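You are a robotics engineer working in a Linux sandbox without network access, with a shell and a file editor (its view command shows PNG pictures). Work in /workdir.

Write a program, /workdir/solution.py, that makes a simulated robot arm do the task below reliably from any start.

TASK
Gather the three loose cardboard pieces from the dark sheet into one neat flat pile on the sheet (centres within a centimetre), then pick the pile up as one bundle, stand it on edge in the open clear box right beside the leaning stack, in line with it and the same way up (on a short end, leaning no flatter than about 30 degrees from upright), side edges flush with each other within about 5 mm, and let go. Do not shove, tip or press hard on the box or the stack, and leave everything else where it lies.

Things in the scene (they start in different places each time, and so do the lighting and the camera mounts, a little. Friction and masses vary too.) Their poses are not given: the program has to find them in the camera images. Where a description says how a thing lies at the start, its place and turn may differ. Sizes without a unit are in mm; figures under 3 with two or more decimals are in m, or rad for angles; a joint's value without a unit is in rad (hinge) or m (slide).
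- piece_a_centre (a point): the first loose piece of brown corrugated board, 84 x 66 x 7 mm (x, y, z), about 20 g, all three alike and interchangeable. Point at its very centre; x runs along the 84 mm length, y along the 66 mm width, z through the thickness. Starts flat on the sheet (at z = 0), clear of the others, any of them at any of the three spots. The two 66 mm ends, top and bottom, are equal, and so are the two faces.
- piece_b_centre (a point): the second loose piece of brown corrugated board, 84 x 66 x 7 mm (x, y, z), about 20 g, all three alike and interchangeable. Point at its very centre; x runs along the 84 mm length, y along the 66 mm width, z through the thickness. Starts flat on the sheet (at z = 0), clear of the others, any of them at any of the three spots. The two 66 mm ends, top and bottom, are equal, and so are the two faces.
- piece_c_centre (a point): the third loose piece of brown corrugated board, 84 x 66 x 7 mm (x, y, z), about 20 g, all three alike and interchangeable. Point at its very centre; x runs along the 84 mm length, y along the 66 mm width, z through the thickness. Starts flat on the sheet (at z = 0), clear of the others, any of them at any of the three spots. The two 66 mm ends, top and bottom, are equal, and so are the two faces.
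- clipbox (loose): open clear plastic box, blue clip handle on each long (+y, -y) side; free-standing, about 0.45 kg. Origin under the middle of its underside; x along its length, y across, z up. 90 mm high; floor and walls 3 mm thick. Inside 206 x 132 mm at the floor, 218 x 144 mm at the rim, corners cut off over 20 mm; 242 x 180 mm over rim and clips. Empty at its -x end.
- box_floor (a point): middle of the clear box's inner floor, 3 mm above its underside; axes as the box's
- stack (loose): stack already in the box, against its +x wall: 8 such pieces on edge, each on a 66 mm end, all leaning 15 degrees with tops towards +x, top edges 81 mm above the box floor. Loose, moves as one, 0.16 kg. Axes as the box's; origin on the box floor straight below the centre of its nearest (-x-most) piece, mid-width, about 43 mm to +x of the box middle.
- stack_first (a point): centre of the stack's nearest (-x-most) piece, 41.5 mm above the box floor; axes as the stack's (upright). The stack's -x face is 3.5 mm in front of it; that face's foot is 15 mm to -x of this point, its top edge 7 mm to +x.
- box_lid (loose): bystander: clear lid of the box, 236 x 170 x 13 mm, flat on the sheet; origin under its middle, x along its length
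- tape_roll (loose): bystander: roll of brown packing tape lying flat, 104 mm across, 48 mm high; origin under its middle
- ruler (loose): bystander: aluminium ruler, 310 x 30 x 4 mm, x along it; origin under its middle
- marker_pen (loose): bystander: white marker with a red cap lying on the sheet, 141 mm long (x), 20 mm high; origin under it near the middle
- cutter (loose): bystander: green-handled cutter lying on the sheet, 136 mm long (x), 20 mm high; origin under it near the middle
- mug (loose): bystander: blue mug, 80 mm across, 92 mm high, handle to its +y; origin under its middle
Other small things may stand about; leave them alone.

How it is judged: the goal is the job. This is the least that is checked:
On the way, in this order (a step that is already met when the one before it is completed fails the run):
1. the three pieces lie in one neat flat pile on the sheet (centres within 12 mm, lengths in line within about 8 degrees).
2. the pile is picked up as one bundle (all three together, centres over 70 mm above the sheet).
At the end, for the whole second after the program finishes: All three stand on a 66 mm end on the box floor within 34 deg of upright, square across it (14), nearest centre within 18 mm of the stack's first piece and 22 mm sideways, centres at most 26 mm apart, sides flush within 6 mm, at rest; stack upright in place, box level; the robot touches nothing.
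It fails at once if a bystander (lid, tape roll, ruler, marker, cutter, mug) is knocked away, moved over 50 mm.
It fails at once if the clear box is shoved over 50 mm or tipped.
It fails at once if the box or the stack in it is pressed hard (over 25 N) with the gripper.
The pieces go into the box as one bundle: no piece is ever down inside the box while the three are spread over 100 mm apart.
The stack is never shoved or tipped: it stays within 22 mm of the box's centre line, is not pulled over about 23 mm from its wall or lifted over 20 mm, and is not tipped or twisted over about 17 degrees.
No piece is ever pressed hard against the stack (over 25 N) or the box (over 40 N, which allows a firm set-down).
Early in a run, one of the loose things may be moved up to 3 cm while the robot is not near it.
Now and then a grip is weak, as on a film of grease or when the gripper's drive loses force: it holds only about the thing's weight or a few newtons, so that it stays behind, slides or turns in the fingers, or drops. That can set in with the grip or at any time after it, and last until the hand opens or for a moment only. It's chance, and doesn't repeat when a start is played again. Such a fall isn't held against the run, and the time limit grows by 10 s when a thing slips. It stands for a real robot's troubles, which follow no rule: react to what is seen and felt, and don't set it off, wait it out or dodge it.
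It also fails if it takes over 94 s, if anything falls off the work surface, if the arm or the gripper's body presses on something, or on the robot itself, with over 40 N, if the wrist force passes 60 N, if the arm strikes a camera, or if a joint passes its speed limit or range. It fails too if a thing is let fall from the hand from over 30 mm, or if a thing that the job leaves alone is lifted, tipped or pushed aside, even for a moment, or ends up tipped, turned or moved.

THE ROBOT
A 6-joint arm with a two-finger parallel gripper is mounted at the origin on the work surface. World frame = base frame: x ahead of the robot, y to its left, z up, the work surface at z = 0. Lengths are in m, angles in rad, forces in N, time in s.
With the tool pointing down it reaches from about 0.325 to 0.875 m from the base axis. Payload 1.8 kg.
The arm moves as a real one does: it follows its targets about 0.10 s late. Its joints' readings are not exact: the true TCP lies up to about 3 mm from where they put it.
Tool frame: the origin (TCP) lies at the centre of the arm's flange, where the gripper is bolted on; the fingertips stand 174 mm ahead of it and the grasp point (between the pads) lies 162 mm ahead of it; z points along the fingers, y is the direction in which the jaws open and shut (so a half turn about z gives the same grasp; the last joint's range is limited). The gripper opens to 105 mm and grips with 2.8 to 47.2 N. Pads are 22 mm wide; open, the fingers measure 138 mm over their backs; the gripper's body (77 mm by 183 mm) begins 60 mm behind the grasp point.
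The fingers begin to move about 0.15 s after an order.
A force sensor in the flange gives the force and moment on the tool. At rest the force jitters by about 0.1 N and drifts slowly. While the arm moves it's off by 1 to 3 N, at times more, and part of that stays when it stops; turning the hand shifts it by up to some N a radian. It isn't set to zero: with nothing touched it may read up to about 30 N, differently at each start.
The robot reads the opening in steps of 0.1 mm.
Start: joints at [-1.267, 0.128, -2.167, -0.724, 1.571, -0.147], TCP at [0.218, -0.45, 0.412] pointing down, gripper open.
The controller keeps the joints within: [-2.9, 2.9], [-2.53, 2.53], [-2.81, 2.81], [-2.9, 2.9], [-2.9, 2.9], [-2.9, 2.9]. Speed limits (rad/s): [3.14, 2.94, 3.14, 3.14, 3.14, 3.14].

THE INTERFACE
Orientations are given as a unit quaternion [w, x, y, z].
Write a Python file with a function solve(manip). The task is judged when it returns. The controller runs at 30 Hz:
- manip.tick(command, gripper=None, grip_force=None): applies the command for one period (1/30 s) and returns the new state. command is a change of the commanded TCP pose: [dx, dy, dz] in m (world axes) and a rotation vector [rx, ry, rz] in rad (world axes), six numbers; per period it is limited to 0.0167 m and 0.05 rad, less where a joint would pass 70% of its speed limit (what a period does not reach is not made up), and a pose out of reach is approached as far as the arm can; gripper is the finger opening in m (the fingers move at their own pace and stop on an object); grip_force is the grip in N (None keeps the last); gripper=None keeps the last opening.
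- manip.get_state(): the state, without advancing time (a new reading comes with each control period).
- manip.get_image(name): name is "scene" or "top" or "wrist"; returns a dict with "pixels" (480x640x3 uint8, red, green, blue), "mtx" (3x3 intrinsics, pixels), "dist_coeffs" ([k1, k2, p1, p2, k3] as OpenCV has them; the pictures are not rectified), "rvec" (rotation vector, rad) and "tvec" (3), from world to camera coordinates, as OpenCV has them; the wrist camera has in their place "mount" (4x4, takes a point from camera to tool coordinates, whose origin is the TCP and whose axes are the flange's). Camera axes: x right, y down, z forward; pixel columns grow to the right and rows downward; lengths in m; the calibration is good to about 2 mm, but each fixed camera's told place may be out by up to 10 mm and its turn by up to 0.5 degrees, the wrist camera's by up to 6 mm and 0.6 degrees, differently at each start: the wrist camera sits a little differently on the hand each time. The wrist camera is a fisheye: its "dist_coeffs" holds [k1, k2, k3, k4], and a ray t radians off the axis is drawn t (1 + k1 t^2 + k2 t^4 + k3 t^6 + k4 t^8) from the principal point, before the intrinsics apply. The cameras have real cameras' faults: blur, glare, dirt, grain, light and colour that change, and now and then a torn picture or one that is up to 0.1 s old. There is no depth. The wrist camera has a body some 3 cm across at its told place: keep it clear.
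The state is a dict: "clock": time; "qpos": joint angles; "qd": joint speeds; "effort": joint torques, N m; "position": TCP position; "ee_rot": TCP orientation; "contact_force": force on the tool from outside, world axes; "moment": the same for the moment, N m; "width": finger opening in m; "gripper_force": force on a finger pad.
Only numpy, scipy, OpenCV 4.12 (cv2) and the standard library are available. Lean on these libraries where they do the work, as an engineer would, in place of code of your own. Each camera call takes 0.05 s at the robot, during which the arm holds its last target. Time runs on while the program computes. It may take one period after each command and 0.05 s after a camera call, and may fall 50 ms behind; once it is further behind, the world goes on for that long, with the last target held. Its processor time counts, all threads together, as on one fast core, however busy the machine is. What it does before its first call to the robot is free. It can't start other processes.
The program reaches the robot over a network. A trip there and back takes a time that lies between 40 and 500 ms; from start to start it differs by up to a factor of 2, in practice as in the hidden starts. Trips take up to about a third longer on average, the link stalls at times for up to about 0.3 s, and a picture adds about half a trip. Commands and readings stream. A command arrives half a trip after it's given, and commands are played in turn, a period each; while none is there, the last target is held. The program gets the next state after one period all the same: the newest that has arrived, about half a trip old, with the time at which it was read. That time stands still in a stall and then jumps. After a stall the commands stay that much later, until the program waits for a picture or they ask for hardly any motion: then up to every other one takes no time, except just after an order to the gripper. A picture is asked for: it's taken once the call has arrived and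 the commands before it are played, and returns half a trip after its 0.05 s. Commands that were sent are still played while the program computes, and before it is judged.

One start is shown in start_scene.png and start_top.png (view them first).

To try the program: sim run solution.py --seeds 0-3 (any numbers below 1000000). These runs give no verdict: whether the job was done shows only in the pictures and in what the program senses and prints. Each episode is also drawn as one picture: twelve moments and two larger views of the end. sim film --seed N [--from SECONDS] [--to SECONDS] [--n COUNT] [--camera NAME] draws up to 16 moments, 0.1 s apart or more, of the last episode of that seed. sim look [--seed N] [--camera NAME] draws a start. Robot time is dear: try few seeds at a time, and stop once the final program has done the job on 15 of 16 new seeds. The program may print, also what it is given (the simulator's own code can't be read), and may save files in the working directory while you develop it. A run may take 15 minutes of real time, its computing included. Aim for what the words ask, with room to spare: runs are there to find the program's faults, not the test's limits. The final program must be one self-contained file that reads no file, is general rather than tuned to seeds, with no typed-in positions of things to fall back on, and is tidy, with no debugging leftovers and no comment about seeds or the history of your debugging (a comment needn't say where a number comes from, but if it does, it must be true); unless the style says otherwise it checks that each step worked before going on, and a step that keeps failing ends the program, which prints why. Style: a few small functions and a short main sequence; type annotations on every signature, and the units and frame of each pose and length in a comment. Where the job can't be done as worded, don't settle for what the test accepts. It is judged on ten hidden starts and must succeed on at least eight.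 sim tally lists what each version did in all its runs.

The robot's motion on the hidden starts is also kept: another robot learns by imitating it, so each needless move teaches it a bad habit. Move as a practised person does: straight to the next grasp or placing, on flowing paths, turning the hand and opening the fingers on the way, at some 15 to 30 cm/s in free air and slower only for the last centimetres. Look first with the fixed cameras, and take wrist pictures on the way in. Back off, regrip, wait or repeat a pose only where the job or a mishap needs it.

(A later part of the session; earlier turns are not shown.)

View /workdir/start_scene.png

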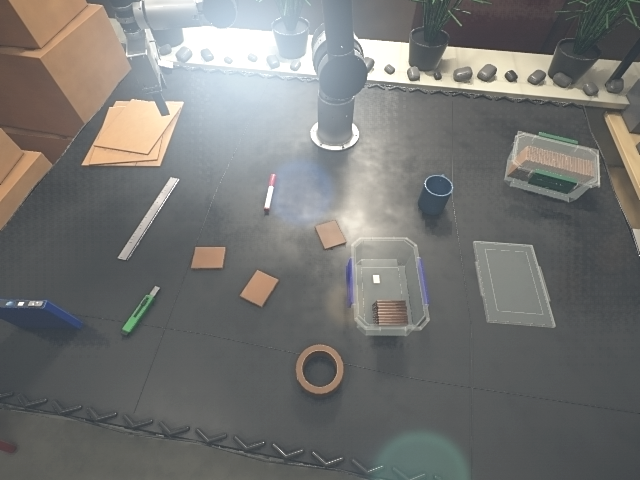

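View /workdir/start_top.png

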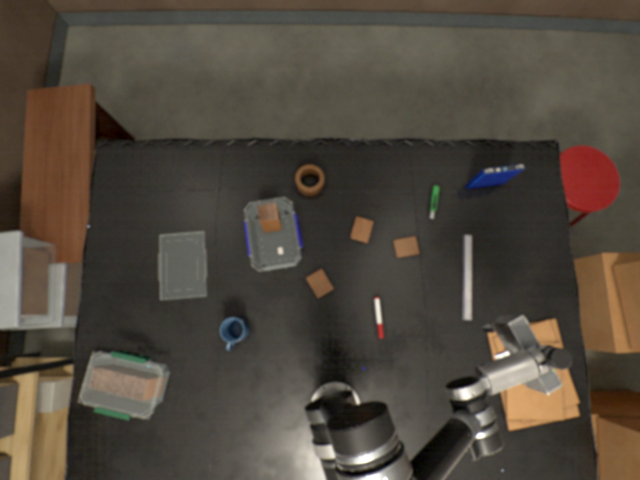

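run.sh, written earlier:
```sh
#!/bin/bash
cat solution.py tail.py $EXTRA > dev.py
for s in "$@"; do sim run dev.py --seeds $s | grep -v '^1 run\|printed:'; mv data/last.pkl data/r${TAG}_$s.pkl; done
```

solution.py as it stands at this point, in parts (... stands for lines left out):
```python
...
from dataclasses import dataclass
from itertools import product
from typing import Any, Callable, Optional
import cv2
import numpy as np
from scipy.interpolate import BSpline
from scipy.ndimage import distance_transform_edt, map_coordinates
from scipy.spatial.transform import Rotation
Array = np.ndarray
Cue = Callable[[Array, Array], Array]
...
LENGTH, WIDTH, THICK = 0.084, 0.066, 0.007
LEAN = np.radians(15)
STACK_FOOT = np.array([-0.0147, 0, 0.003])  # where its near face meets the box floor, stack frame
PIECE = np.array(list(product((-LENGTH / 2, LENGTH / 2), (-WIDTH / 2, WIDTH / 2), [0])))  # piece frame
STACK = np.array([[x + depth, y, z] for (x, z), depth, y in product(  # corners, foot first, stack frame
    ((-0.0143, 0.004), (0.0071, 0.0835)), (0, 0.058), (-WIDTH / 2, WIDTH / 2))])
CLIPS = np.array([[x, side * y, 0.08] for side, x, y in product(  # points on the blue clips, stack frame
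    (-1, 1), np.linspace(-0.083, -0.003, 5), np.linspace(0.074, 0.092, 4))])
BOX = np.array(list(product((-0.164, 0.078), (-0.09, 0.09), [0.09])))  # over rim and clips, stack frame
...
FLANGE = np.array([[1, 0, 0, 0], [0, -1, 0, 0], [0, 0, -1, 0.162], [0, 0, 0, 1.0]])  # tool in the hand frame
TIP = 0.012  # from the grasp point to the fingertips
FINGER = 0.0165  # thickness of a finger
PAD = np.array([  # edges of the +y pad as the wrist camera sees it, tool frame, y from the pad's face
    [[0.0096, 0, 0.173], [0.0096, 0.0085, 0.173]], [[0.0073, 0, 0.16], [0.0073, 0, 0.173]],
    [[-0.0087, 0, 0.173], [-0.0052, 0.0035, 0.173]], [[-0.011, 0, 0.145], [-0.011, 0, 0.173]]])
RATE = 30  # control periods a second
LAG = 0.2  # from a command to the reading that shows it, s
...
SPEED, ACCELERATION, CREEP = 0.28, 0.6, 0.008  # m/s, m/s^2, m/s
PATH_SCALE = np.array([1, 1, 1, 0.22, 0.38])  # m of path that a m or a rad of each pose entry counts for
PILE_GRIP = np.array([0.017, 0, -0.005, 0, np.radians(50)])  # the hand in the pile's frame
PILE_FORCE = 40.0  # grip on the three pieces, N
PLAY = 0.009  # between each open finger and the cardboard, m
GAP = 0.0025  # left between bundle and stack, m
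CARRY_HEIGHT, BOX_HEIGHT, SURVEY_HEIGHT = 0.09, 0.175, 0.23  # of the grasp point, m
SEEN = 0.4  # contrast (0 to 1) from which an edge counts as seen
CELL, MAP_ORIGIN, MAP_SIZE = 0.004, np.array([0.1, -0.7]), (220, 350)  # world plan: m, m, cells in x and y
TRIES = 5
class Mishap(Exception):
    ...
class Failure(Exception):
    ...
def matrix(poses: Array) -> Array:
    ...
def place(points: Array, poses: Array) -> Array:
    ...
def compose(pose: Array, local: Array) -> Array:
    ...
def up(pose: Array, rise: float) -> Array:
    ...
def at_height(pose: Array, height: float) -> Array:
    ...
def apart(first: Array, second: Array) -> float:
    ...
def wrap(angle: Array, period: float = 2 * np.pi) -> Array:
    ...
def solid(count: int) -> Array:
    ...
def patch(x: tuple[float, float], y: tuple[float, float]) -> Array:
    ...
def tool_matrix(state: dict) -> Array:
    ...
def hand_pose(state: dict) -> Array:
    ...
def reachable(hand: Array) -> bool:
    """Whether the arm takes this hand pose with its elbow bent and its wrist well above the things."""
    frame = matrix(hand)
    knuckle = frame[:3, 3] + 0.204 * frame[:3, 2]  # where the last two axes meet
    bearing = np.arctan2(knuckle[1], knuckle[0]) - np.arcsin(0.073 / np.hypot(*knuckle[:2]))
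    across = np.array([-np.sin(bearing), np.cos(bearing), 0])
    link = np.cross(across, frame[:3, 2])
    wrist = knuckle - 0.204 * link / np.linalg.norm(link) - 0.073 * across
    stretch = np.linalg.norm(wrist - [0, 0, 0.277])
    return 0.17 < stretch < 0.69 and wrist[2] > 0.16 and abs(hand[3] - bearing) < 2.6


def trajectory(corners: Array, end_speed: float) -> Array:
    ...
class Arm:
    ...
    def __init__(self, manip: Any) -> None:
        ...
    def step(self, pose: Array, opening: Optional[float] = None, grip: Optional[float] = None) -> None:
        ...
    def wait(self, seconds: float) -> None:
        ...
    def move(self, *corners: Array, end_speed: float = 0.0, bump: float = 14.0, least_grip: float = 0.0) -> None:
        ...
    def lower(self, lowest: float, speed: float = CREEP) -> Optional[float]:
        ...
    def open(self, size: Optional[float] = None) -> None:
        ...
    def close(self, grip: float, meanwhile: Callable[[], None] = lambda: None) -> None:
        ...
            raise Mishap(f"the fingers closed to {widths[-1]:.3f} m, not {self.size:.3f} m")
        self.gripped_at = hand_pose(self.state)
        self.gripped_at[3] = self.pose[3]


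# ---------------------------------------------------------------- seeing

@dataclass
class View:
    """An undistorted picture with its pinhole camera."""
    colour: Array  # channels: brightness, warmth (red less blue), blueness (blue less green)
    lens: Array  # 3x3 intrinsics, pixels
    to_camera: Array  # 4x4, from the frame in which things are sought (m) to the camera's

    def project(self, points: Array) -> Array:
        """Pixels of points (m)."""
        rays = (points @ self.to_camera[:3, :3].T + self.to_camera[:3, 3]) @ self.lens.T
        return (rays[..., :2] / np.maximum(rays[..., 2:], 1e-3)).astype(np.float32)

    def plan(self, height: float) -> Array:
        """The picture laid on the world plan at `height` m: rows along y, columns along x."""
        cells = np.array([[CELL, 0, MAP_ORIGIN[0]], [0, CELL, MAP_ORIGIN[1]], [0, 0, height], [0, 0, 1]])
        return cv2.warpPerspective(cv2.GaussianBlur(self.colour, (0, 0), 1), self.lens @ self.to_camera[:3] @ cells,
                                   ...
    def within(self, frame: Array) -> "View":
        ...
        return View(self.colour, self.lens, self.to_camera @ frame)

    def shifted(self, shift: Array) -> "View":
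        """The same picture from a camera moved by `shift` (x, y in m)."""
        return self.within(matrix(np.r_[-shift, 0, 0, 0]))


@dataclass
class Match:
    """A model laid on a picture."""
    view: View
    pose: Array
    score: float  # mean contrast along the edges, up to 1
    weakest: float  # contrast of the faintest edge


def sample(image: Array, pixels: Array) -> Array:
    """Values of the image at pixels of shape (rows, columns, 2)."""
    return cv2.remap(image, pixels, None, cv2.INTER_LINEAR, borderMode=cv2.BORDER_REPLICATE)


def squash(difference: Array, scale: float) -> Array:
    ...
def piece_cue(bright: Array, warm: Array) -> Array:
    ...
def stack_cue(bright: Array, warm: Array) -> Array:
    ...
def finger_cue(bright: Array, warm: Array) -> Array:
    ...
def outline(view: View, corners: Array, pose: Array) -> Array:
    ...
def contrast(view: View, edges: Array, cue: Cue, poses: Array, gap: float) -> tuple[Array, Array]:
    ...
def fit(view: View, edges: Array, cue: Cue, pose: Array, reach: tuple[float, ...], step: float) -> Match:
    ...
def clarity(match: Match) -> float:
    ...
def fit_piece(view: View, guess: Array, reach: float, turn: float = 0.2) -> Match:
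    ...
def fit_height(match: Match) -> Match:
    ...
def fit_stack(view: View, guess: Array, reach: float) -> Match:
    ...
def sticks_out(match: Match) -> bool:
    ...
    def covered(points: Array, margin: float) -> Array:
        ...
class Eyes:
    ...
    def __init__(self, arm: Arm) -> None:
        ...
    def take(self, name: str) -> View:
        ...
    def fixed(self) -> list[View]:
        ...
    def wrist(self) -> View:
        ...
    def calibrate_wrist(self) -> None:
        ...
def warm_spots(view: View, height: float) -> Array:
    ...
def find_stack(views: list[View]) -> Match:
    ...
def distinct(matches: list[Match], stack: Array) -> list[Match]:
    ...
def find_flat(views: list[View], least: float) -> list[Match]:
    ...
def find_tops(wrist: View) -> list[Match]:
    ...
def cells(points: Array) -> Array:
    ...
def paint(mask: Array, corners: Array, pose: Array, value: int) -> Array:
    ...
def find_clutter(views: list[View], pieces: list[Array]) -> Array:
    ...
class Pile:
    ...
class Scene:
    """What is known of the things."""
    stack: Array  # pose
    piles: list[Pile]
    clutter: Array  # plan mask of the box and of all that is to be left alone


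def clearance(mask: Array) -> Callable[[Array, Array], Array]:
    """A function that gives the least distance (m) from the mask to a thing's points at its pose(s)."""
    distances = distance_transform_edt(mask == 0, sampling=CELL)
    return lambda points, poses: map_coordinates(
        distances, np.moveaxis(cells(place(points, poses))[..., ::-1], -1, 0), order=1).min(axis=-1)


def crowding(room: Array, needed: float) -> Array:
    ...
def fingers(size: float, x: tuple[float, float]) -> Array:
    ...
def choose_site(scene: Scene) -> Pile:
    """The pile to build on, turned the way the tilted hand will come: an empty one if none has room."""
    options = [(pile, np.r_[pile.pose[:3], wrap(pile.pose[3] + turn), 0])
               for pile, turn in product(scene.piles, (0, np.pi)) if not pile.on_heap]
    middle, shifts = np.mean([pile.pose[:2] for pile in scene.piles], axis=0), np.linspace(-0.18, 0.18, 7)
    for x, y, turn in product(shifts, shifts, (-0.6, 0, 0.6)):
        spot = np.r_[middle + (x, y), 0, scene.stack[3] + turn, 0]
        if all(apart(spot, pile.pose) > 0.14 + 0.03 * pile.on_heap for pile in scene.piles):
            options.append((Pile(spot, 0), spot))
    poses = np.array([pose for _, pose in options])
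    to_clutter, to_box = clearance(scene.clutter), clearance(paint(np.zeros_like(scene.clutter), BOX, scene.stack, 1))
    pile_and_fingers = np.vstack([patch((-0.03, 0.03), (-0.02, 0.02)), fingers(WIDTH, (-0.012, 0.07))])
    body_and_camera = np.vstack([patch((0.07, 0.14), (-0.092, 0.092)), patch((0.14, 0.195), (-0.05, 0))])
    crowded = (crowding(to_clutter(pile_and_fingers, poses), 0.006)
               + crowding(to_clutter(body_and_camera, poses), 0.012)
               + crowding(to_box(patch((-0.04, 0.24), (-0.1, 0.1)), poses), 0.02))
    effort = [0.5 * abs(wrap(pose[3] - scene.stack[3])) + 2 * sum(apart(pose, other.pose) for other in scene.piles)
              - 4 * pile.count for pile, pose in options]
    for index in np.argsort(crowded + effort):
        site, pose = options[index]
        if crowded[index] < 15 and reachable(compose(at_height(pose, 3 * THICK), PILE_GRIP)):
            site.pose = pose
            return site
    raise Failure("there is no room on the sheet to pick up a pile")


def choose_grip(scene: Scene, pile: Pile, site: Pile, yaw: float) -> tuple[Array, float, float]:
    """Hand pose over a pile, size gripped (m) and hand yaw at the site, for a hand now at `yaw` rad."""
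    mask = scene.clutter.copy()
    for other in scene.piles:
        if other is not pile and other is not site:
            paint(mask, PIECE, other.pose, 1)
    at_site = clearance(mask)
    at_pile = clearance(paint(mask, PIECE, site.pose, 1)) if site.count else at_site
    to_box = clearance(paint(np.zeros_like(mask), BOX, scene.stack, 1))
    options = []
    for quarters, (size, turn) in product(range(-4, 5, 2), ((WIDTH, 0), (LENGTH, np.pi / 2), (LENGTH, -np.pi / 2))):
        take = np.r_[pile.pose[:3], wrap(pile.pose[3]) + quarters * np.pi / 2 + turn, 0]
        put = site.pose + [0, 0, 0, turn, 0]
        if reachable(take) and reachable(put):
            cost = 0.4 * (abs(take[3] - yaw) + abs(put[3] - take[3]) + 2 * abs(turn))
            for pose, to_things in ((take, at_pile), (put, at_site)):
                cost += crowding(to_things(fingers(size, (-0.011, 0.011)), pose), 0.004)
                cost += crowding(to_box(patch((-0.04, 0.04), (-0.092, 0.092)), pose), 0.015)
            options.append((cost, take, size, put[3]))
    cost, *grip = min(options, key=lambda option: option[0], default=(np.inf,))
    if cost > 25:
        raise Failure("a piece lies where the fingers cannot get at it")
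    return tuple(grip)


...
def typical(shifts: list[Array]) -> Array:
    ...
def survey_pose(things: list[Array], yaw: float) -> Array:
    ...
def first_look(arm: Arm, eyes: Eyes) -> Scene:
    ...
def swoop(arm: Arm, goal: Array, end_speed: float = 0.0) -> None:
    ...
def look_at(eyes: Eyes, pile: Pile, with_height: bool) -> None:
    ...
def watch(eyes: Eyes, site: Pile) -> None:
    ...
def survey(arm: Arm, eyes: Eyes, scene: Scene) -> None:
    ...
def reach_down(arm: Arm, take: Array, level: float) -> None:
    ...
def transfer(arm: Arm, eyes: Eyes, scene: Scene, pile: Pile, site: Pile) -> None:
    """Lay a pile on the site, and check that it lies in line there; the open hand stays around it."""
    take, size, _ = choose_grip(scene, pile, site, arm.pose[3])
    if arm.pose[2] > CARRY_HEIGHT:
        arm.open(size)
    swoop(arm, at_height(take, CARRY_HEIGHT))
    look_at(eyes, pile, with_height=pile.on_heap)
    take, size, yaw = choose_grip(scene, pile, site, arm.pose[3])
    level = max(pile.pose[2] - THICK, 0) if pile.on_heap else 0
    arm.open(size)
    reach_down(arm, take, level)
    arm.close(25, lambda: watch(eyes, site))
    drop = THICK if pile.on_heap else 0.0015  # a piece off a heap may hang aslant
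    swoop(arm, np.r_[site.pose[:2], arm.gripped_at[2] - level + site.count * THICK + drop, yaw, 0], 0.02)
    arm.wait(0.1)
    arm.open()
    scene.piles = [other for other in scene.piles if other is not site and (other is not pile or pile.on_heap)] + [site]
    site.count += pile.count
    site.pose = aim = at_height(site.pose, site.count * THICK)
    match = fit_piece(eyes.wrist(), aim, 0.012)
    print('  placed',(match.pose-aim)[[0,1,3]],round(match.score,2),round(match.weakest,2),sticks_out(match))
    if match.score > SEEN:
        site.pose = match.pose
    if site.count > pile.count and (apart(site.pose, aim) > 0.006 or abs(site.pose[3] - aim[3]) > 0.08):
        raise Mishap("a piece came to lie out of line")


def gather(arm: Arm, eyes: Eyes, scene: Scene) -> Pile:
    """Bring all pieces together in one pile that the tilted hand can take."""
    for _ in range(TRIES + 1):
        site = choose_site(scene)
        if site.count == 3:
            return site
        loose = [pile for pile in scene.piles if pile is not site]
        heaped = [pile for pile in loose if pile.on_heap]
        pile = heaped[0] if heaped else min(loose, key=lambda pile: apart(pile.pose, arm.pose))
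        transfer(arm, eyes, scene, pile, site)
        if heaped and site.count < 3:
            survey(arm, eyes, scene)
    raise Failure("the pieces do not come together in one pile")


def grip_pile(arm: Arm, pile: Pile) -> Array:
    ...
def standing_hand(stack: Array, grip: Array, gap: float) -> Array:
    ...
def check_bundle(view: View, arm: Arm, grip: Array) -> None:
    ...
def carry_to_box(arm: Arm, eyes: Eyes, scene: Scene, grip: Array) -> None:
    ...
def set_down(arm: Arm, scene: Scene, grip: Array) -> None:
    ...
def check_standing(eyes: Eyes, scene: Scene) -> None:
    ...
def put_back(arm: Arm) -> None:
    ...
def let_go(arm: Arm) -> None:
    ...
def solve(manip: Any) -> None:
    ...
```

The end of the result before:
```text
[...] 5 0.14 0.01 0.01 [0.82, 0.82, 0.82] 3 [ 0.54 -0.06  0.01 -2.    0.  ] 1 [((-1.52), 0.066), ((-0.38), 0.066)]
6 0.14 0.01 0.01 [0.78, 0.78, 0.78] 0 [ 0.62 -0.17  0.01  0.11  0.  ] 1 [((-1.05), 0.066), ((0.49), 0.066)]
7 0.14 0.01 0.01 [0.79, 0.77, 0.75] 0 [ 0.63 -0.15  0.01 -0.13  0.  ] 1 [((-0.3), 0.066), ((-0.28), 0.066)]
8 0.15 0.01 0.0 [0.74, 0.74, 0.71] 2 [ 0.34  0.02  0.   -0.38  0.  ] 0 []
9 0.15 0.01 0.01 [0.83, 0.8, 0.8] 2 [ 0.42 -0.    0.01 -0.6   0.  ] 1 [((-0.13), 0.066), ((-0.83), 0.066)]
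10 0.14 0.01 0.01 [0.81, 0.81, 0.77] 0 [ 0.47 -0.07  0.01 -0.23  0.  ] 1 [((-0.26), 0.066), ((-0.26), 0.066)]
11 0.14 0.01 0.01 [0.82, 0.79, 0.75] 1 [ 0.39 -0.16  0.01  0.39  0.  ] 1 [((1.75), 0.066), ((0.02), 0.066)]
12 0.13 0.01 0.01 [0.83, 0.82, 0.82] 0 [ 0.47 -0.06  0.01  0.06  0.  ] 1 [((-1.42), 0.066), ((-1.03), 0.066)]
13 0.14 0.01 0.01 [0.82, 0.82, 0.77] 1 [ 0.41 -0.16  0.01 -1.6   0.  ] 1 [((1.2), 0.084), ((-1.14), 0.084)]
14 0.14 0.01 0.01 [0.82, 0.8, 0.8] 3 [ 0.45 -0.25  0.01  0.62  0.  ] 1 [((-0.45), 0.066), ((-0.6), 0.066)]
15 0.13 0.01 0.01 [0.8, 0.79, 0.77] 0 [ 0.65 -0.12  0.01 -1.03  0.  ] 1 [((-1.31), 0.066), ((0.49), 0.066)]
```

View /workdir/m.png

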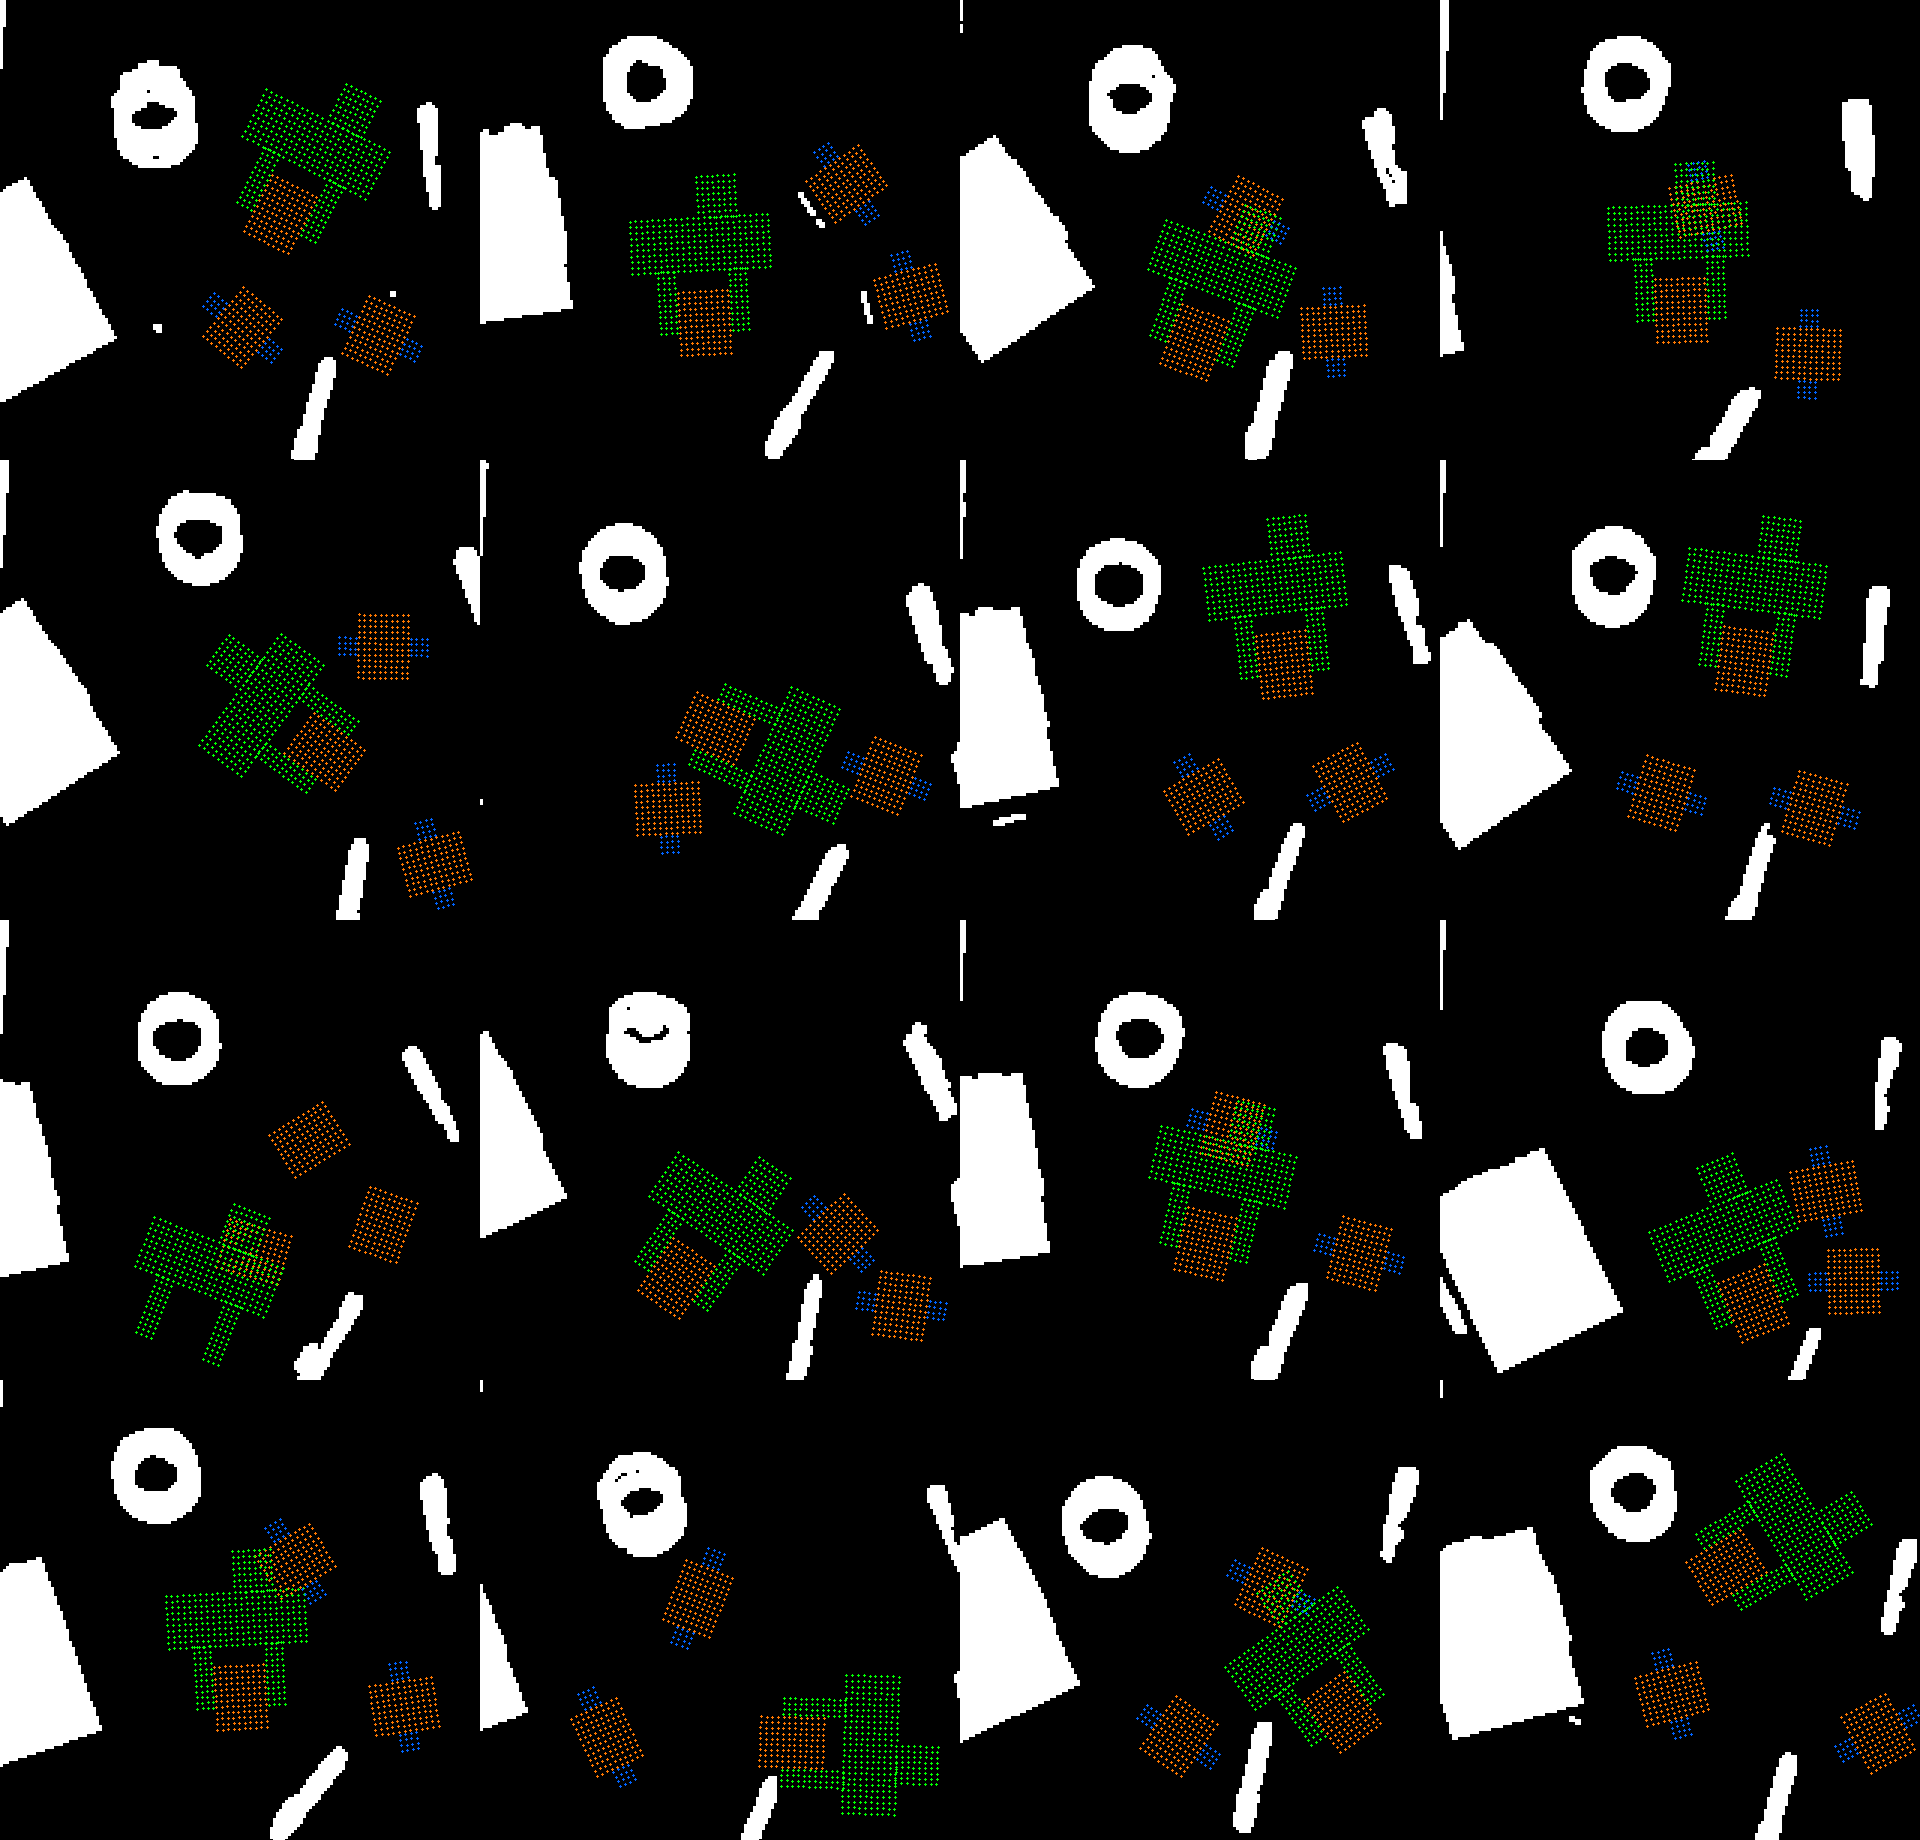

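```bash
cd /workdir; python - <<'E'
s=open('solution.py').read()
def rep(a,b):
    global s
    assert s.count(a)==1,a
    s=s.replace(a,b)
def between(a,b,new):
    global s
    i=s.index(a); j=s.index(b,i) if b else len(s); s=s[:i]+new+s[j:]
rep('0.17 < stretch < 0.69','0.17 < stretch < 0.68')
rep('poses), 0.006)','poses), 0.009)')
rep('pose), 0.004)','pose), 0.008)')
rep('crowded[index] < 15 and reachable(compose(at_height(pose, 3 * THICK), PILE_GRIP))','crowded[index] < 20 and reachable(pose) and reachable(compose(at_height(pose, 3 * THICK), PILE_GRIP))')
rep('def clearance(','''@dataclass
class Plan:
    """How to lay a pile on the site."""
    take: Array  # hand pose at the pile
    size: float  # across the pile where it is gripped, m
    put_yaw: float  # of the hand at the site, rad
    cost: float


def clearance(''')
between('def choose_grip(','    mask = scene','''def plan_transfer(scene: Scene, pile: Pile, site: Pile, hand: Array) -> Plan:
    """The grip with room for the fingers at both ends and the least motion from the hand's pose."""
''')
rep("cost = 0.4 * (abs(take[3] - yaw) +","cost = 2 * apart(take, hand) + 0.4 * (abs(take[3] - hand[3]) +")
between('            options.append((cost','\n\n# ---','''            options.append(Plan(take, size, put[3], cost))
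    return min(options, key=lambda plan: plan.cost, default=Plan(pile.pose, WIDTH, site.pose[3], np.inf))
''')
between('    take, size, _ = choose','    level =','''    plan = plan_transfer(scene, pile, site, arm.pose)
    if arm.pose[2] > CARRY_HEIGHT:
        arm.open(plan.size)
    swoop(arm, at_height(plan.take, CARRY_HEIGHT))
    look_at(eyes, pile, with_height=pile.on_heap)
    plan = plan_transfer(scene, pile, site, arm.pose)
    if plan.cost > 29:
        raise Failure("a piece lies where the fingers cannot get at it")
''')
rep('''    arm.open(size)
    reach_down(arm, take, level)''','''    arm.open(plan.size)
    reach_down(arm, plan.take, level)''')
rep('+ drop, yaw, 0]','+ drop, plan.put_yaw, 0]')
rep('key=lambda pile: apart(pile.pose, arm.pose))','key=lambda pile: plan_transfer(scene, pile, site, arm.pose).cost)')
rep("    plan = plan_transfer(scene, pile, site, arm.pose)\n    if plan.cost","    plan = plan_transfer(scene, pile, site, arm.pose)\n    print('  plan',plan.size,round(plan.cost,2))\n    if plan.cost")
open('solution.py','w').write(s)
E
./run.sh 3 8 9 11 13 15 | sed 's/np.float64//g;s/array//g'
```

```text
seed 3: ran (28.61 s, 0.33 s of it while the program computed)
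  peaks (forces smoothed over 0.04 s; joint_speed as a share of its limit): {'wrist_N': 14.7, 'joint_speed': 0.47}
    0.0-3.0 first_look (([-0.0032,  0.0011, -0.0008,  0.0098]), ([ 0.0003,  0.0015, -0.0022]), ([0.5725, 0.3604, 0.2241]), [([ 0.6205, -0.0962, -1.35  ]), ([ 0.4213, -0.2315,  1.5312]), ([ 0.4812, -0.0622,  0.0187])])
    3.0-3.0 choose_site (([ 0.4812, -0.0622,  0.0187]), 1)
    4.7-5.0 look_at [ 0.6207 -0.0947  0.007  -1.3531  0.    ]
      plan 0.066 0.59
    watch [([ 0.   , -0.001,  0.   ]), ([-0.021, -0.001, -0.075])] [0.76, 0.4]
      placed [ 0.0004 -0.0006  0.    ] 0.68 0.6 True
    3.0-10.4 transfer (([ 0.4816, -0.0629,  0.014 ,  0.0187,  0.    ]), (0.0002))
    10.4-10.4 choose_site (([ 0.4816, -0.0629,  0.0187]), 2)
    12.3-12.7 look_at [ 0.4029 -0.2344  0.007   1.5281  0.    ]
      plan 0.066 0.64
      placed [ 0.0011 -0.0005  0.0031] 0.65 0.57 True
    10.4-17.4 transfer (([ 0.4827, -0.0634,  0.021 ,  0.0219,  0.    ]), (0.0002))
    17.4-17.4 choose_site (([ 0.4827, -0.0634,  0.0219]), 3)
    17.4-20.1 grip_pile ((0.016176444030260678), (0.01574699094502605))
      bundle 0.0009375 0.55 0.0003125 0.54
      stack [-0.003  -0.0035  0.    ] 0.62 0.57
      floor 0.002133834247108446
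      standing [ 0.     -0.0015  0.      0.      0.    ] 0.63 0.62
    Done: the bundle stands against the stack.
seed 3 drawn, picture: /workdir/pics/film_32_3.png
seed 8: ran (36.45 s, 0.38 s of it while the program computed)
  peaks (forces smoothed over 0.04 s; joint_speed as a share of its limit): {'wrist_N': 20.49, 'joint_speed': 0.44}
    0.0-3.1 first_look (([-0.0115,  0.0023, -0.001 ,  0.0063]), ([-0.0013, -0.0009, -0.0016]), ([0.5819, 0.2975, 0.2118]), [([ 0.4723, -0.0702,  1.2812]), ([ 0.5942, -0.1527, -1.0188]), ([ 0.479, -0.25 , -0.35 ])])
    3.1-3.1 choose_site (([ 0.3352, -0.2777, -0.3882]), 0)
    4.3-4.7 look_at [ 0.4804 -0.2497  0.007  -0.3562  0.    ]
      plan 0.066 1.2
      placed [-0.001   0.0001 -0.0031] 0.67 0.59 False
    3.1-9.4 transfer (([ 0.3342, -0.2775,  0.007 , -0.3913,  0.    ]), (0.0003))
    9.4-9.4 choose_site (([ 0.3342, -0.2775, -0.3913]), 1)
    11.2-11.6 look_at [ 0.5944 -0.1489  0.007  -1.0156  0.    ]
      plan 0.066 1.42
    watch [([ 0.   , -0.002, -0.025]), ([-0.003, -0.005,  0.075])] [0.34, 0.38]
      placed [ 0.0015 -0.0016 -0.0031] 0.7 0.66 False
    9.4-16.0 transfer (([ 0.3357, -0.2792,  0.014 , -0.3945,  0.    ]), (0.0003))
    16.0-16.0 choose_site (([ 0.3357, -0.2792, -0.3945]), 2)
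    17.5-18.0 look_at [ 0.4713 -0.0691  0.007   1.2875  0.    ]
      plan 0.084 1.85
      placed [ 0.0007 -0.0007 -0.0031] 0.63 0.44 False
    16.0-22.6 transfer (([ 0.3364, -0.2799,  0.021 , -0.3976,  0.    ]), (0.0003))
    22.6-22.6 choose_site (([ 0.3364, -0.2799, -0.3976]), 3)
    22.6-27.5 grip_pile ((0.017479043733245728), (0.01525394339930303))
      bundle 0.00125 0.55 -0.0003125 0.52
      stack [-0.0042 -0.002   0.    ] 0.61 0.56
      floor 0.0025317964389807435
      standing [ 0.    -0.003  0.     0.     0.   ] 0.48 0.42
    Done: the bundle stands against the stack.
seed 8 drawn, picture: /workdir/pics/film_33_8.png
seed 9: ran (84.63 s, 2.43 s of it while the program computed)
  peaks (forces smoothed over 0.04 s; joint_speed as a share of its limit): {'wrist_N': 18.8, 'joint_speed': 0.49}
    0.0-2.8 first_look (([ 0.0028, -0.0078, -0.007 , -0.0045]), ([-0.0001,  0.0037, -0.0006]), ([0.6305, 0.2914, 0.4241]), [([ 0.386 , -0.3117, -0.1375]), ([ 0.4273, -0.0092, -0.6188]), ([ 0.4712, -0.2067, -0.825 ])])
    2.8-2.8 choose_site (([ 0.4273, -0.0092, -0.6187]), 1)
    4.2-4.5 look_at [ 0.3861 -0.3106  0.007  -0.1375  0.    ]
      plan 0.066 0.19
    watch [([-0.004, -0.003,  0.025]), ([-0.001,  0.   ,  0.   ])] [0.8, 0.51]
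      placed [ 0.     -0.0004  0.    ] 0.62 0.51 False
    2.8-9.7 transfer (([ 0.4273, -0.0096,  0.014 , -0.6187,  0.    ]), (0.0005))
    9.7-9.7 choose_site (([ 0.4273, -0.0096, -0.6187]), 2)
    11.0-11.4 look_at [ 0.4697 -0.205   0.007  -0.8312  0.    ]
      plan 0.066 0.39
      placed [ 0.0006  0.     -0.0031] 0.59 0.43 False
    9.7-15.4 transfer (([ 0.4279, -0.0096,  0.021 , -0.6219,  0.    ]), (0.0005))
    15.4-15.4 choose_site (([ 0.4279, -0.0096, -0.6219]), 3)
    15.4-18.1 grip_pile ((0.016083063512954833), (0.015949738718371454))
      bundle 0.01 0.32 -0.0003125 0.22
    Try 1: the bundle has shifted in the fingers.
      top [ 0.4277 -0.0107  0.0173 -0.6141 -0.0047] 0.73 0.71 419.3 False 3
    25.5-28.6 survey 
    28.6-28.6 choose_site (([ 0.4279, -0.0112, -0.6141]), 3)
    28.6-32.5 grip_pile ((0.017152285614435766), (0.015523118857154228))
      bundle 0.004687499999999999 0.32 -0.003125 0.2
    Try 2: the bundle has shifted in the fingers.
      top [ 0.4268 -0.0113  0.0168 -0.6234 -0.0187] 0.74 0.72 419.3 False 3
    39.9-43.0 survey 
    43.0-43.0 choose_site (([ 0.4273, -0.0121, -0.6234]), 3)
    43.0-46.9 grip_pile ((0.017148855742300725), (0.015632876026338133))
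      bundle 0.0078125 0.33 -0.003125 0.23
    Try 3: the bundle has shifted in the fingers.
      top [ 0.4259 -0.0122  0.0168 -0.6328 -0.0141] 0.74 0.73 419.3 False 3
    54.3-57.3 survey 
    57.3-57.3 choose_site (([ 0.4264, -0.0127, -0.6328]), 3)
    57.3-61.4 grip_pile ((0.017205671962250462), (0.01525835175661661))
      bundle 0.005 0.31 -0.0031249999999999997 0.21
    Try 4: the bundle has shifted in the fingers.
      top [ 0.4252 -0.013   0.0163 -0.6422  0.    ] 0.74 0.73 419.3 False 3
    68.8-71.9 survey 
    71.9-71.9 choose_site (([ 0.4257, -0.0135, -0.6422]), 3)
    71.9-75.8 grip_pile ((0.017102682280291704), (0.01574599453134701))
      bundle 0.0075 0.3 -0.0028125000000000003 0.26
    Try 5: the bundle has shifted in the fingers.
    Stopped: 5 tries went wrong.
seed 9 drawn, picture: /workdir/pics/film_34_9.png
seed 11: ran (26.32 s, 0.34 s of it while the program computed)
  peaks (forces smoothed over 0.04 s; joint_speed as a share of its limit): {'wrist_N': 19.27, 'joint_speed': 0.42}
    0.0-2.6 first_look (([ 0.0035,  0.0044,  0.015 , -0.0195]), ([-0.0047,  0.0033,  0.0025]), ([0.4865, 0.1734, 0.4241]), [([ 0.5395, -0.2535, -1.4   ]), ([ 0.4195, -0.2885,  0.0062]), ([ 0.397 , -0.1745,  0.3687])])
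    2.6-2.6 choose_site (([ 0.397 , -0.1745,  0.3687]), 1)
    3.9-4.2 look_at [ 0.42   -0.2875  0.007   0.0062  0.    ]
      plan 0.066 1.0
    watch [([-0.001, -0.002,  0.025]), ([-0.032,  0.016,  0.1  ])] [0.76, 0.0]
      placed [ 0.0001  0.0005 -0.0062] 0.68 0.66 True
    2.6-8.8 transfer (([ 0.3971, -0.174 ,  0.014 ,  0.3625,  0.    ]), (0.0004))
    8.8-8.8 choose_site (([ 0.3971, -0.174 ,  0.3625]), 2)
    10.7-11.0 look_at [ 0.5416 -0.2497  0.007  -1.4     0.    ]
      plan 0.066 0.56
      placed [ 0.0005 -0.0009 -0.0031] 0.62 0.42 True
    8.8-15.4 transfer (([ 0.3976, -0.1749,  0.021 ,  0.3594,  0.    ]), (0.0004))
    15.4-15.4 choose_site (([ 0.3976, -0.1749,  0.3594]), 3)
    15.4-18.1 grip_pile ((0.01623061809465121), (0.01601346198014925))
      bundle -0.0003125 0.57 -0.0003125 0.43
      stack [ 0.004   0.0028 -0.0063] 0.62 0.55
      floor 0.0007308592794458973
      standing [ 0.001  -0.0045  0.      0.      0.    ] 0.59 0.55
    Done: the bundle stands against the stack.
seed 11 drawn, picture: /workdir/pics/film_35_11.png
seed 13: ran (37.28 s, 0.33 s of it while the program computed)
  peaks (forces smoothed over 0.04 s; joint_speed as a share of its limit): {'wrist_N': 34.95, 'joint_speed': 0.41}
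    0.0-3.3 first_look (([ 0.0036, -0.0019, -0.0074, -0.0059]), ([-0.0005,  0.0045, -0.0013]), ([0.5685, 0.3334, 0.3741]), [([ 0.4168, -0.1612,  1.5375]), ([ 0.6102, -0.0342, -0.375 ]), ([0.4158, 0.0835, 0.4312])])
    3.3-3.3 choose_site (([ 0.6009, -0.2173,  0.3741]), 0)
    4.8-5.2 look_at [0.4268 0.0634 0.007  0.4312 0.    ]
      plan 0.066 0.63
      placed [ 0.0002 -0.0001 -0.0063] 0.67 0.63 True
    3.3-10.7 transfer (([ 0.6012, -0.2175,  0.007 ,  0.3678,  0.    ]), (0.0007))
    10.7-10.7 choose_site (([ 0.6012, -0.2175,  0.3678]), 1)
    12.2-12.6 look_at [ 0.6085 -0.0316  0.007  -0.375   0.    ]
      plan 0.066 0.81
    watch [([ 0.   , -0.002,  0.025]), ([ 0.001, -0.003,  0.025])] [0.75, 0.65]
      placed [ 0.0008 -0.0003 -0.0063] 0.69 0.62 True
    10.7-16.8 transfer (([ 0.6019, -0.2177,  0.014 ,  0.3616,  0.    ]), (0.0007))
    16.8-16.8 choose_site (([ 0.6019, -0.2177,  0.3616]), 2)
    18.2-18.6 look_at [ 0.4173 -0.1597  0.007   1.5375  0.    ]
      plan 0.084 1.73
      placed [-0.0002  0.     -0.0063] 0.68 0.66 True
    16.8-23.3 transfer (([ 0.6017, -0.2177,  0.021 ,  0.3553,  0.    ]), (0.0007))
    23.3-23.3 choose_site (([ 0.6017, -0.2177,  0.3553]), 3)
    23.3-28.2 grip_pile ((0.016945859171791245), (0.01529917420453138))
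      bundle 0.0 0.6 0.0003125 0.36
      stack [-0.0035 -0.001  -0.0312] 0.62 0.54
      floor 5.8453962268209536e-05
      standing [ 0.0015 -0.0005  0.      0.      0.    ] 0.58 0.54
    Done: the bundle stands against the stack.
seed 13 drawn, picture: /workdir/pics/film_36_13.png
seed 15: ran (27.52 s, 0.34 s of it while the program computed)
  peaks (forces smoothed over 0.04 s; joint_speed as a share of its limit): {'wrist_N': 15.33, 'joint_speed': 0.41}
    0.0-2.8 first_look (([-0.0007, -0.0025, -0.0012, -0.0025]), ([ 0.    , -0.004 , -0.0025]), ([0.5999, 0.1975, 0.2868]), [([ 0.6485, -0.1277, -1.0625]), ([ 0.4677, -0.0755, -1.3375]), ([ 0.4235, -0.328 ,  0.475 ])])
    2.8-2.8 choose_site (([ 0.6485, -0.1277, -1.0625]), 1)
    4.4-4.7 look_at [ 0.467  -0.0765  0.007  -1.3344  0.    ]
      plan 0.066 0.11
    watch [([-0.002, -0.001,  0.025]), ([0.   , 0.001, 0.025])] [0.72, 0.75]
      placed [ 0.0006 -0.001  -0.0031] 0.66 0.55 True
    2.8-9.4 transfer (([ 0.6491, -0.1287,  0.014 , -1.0656,  0.    ]), (0.0006))
    9.4-9.4 choose_site (([ 0.6491, -0.1287, -1.0656]), 2)
    11.6-11.9 look_at [ 0.4254 -0.3301  0.007   0.4687  0.    ]
      plan 0.066 1.31
      placed [ 0.0005 -0.0018  0.    ] 0.63 0.49 True
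    9.4-16.7 transfer (([ 0.6496, -0.1305,  0.021 , -1.0656,  0.    ]), (0.0006))
    16.7-16.7 choose_site (([ 0.6496, -0.1305, -1.0656]), 3)
    16.7-19.3 grip_pile ((0.016868603499002842), (0.015912461694604006))
      bundle 0.0003125 0.6 -0.0075 0.29
      stack [-0.0028 -0.001  -0.0063] 0.62 0.54
      floor 0.0035714338855371147
      standing [ 0.0003 -0.0023  0.      0.      0.    ] 0.6 0.54
    Done: the bundle stands against the stack.
seed 15 drawn, picture: /workdir/pics/film_37_15.png
```

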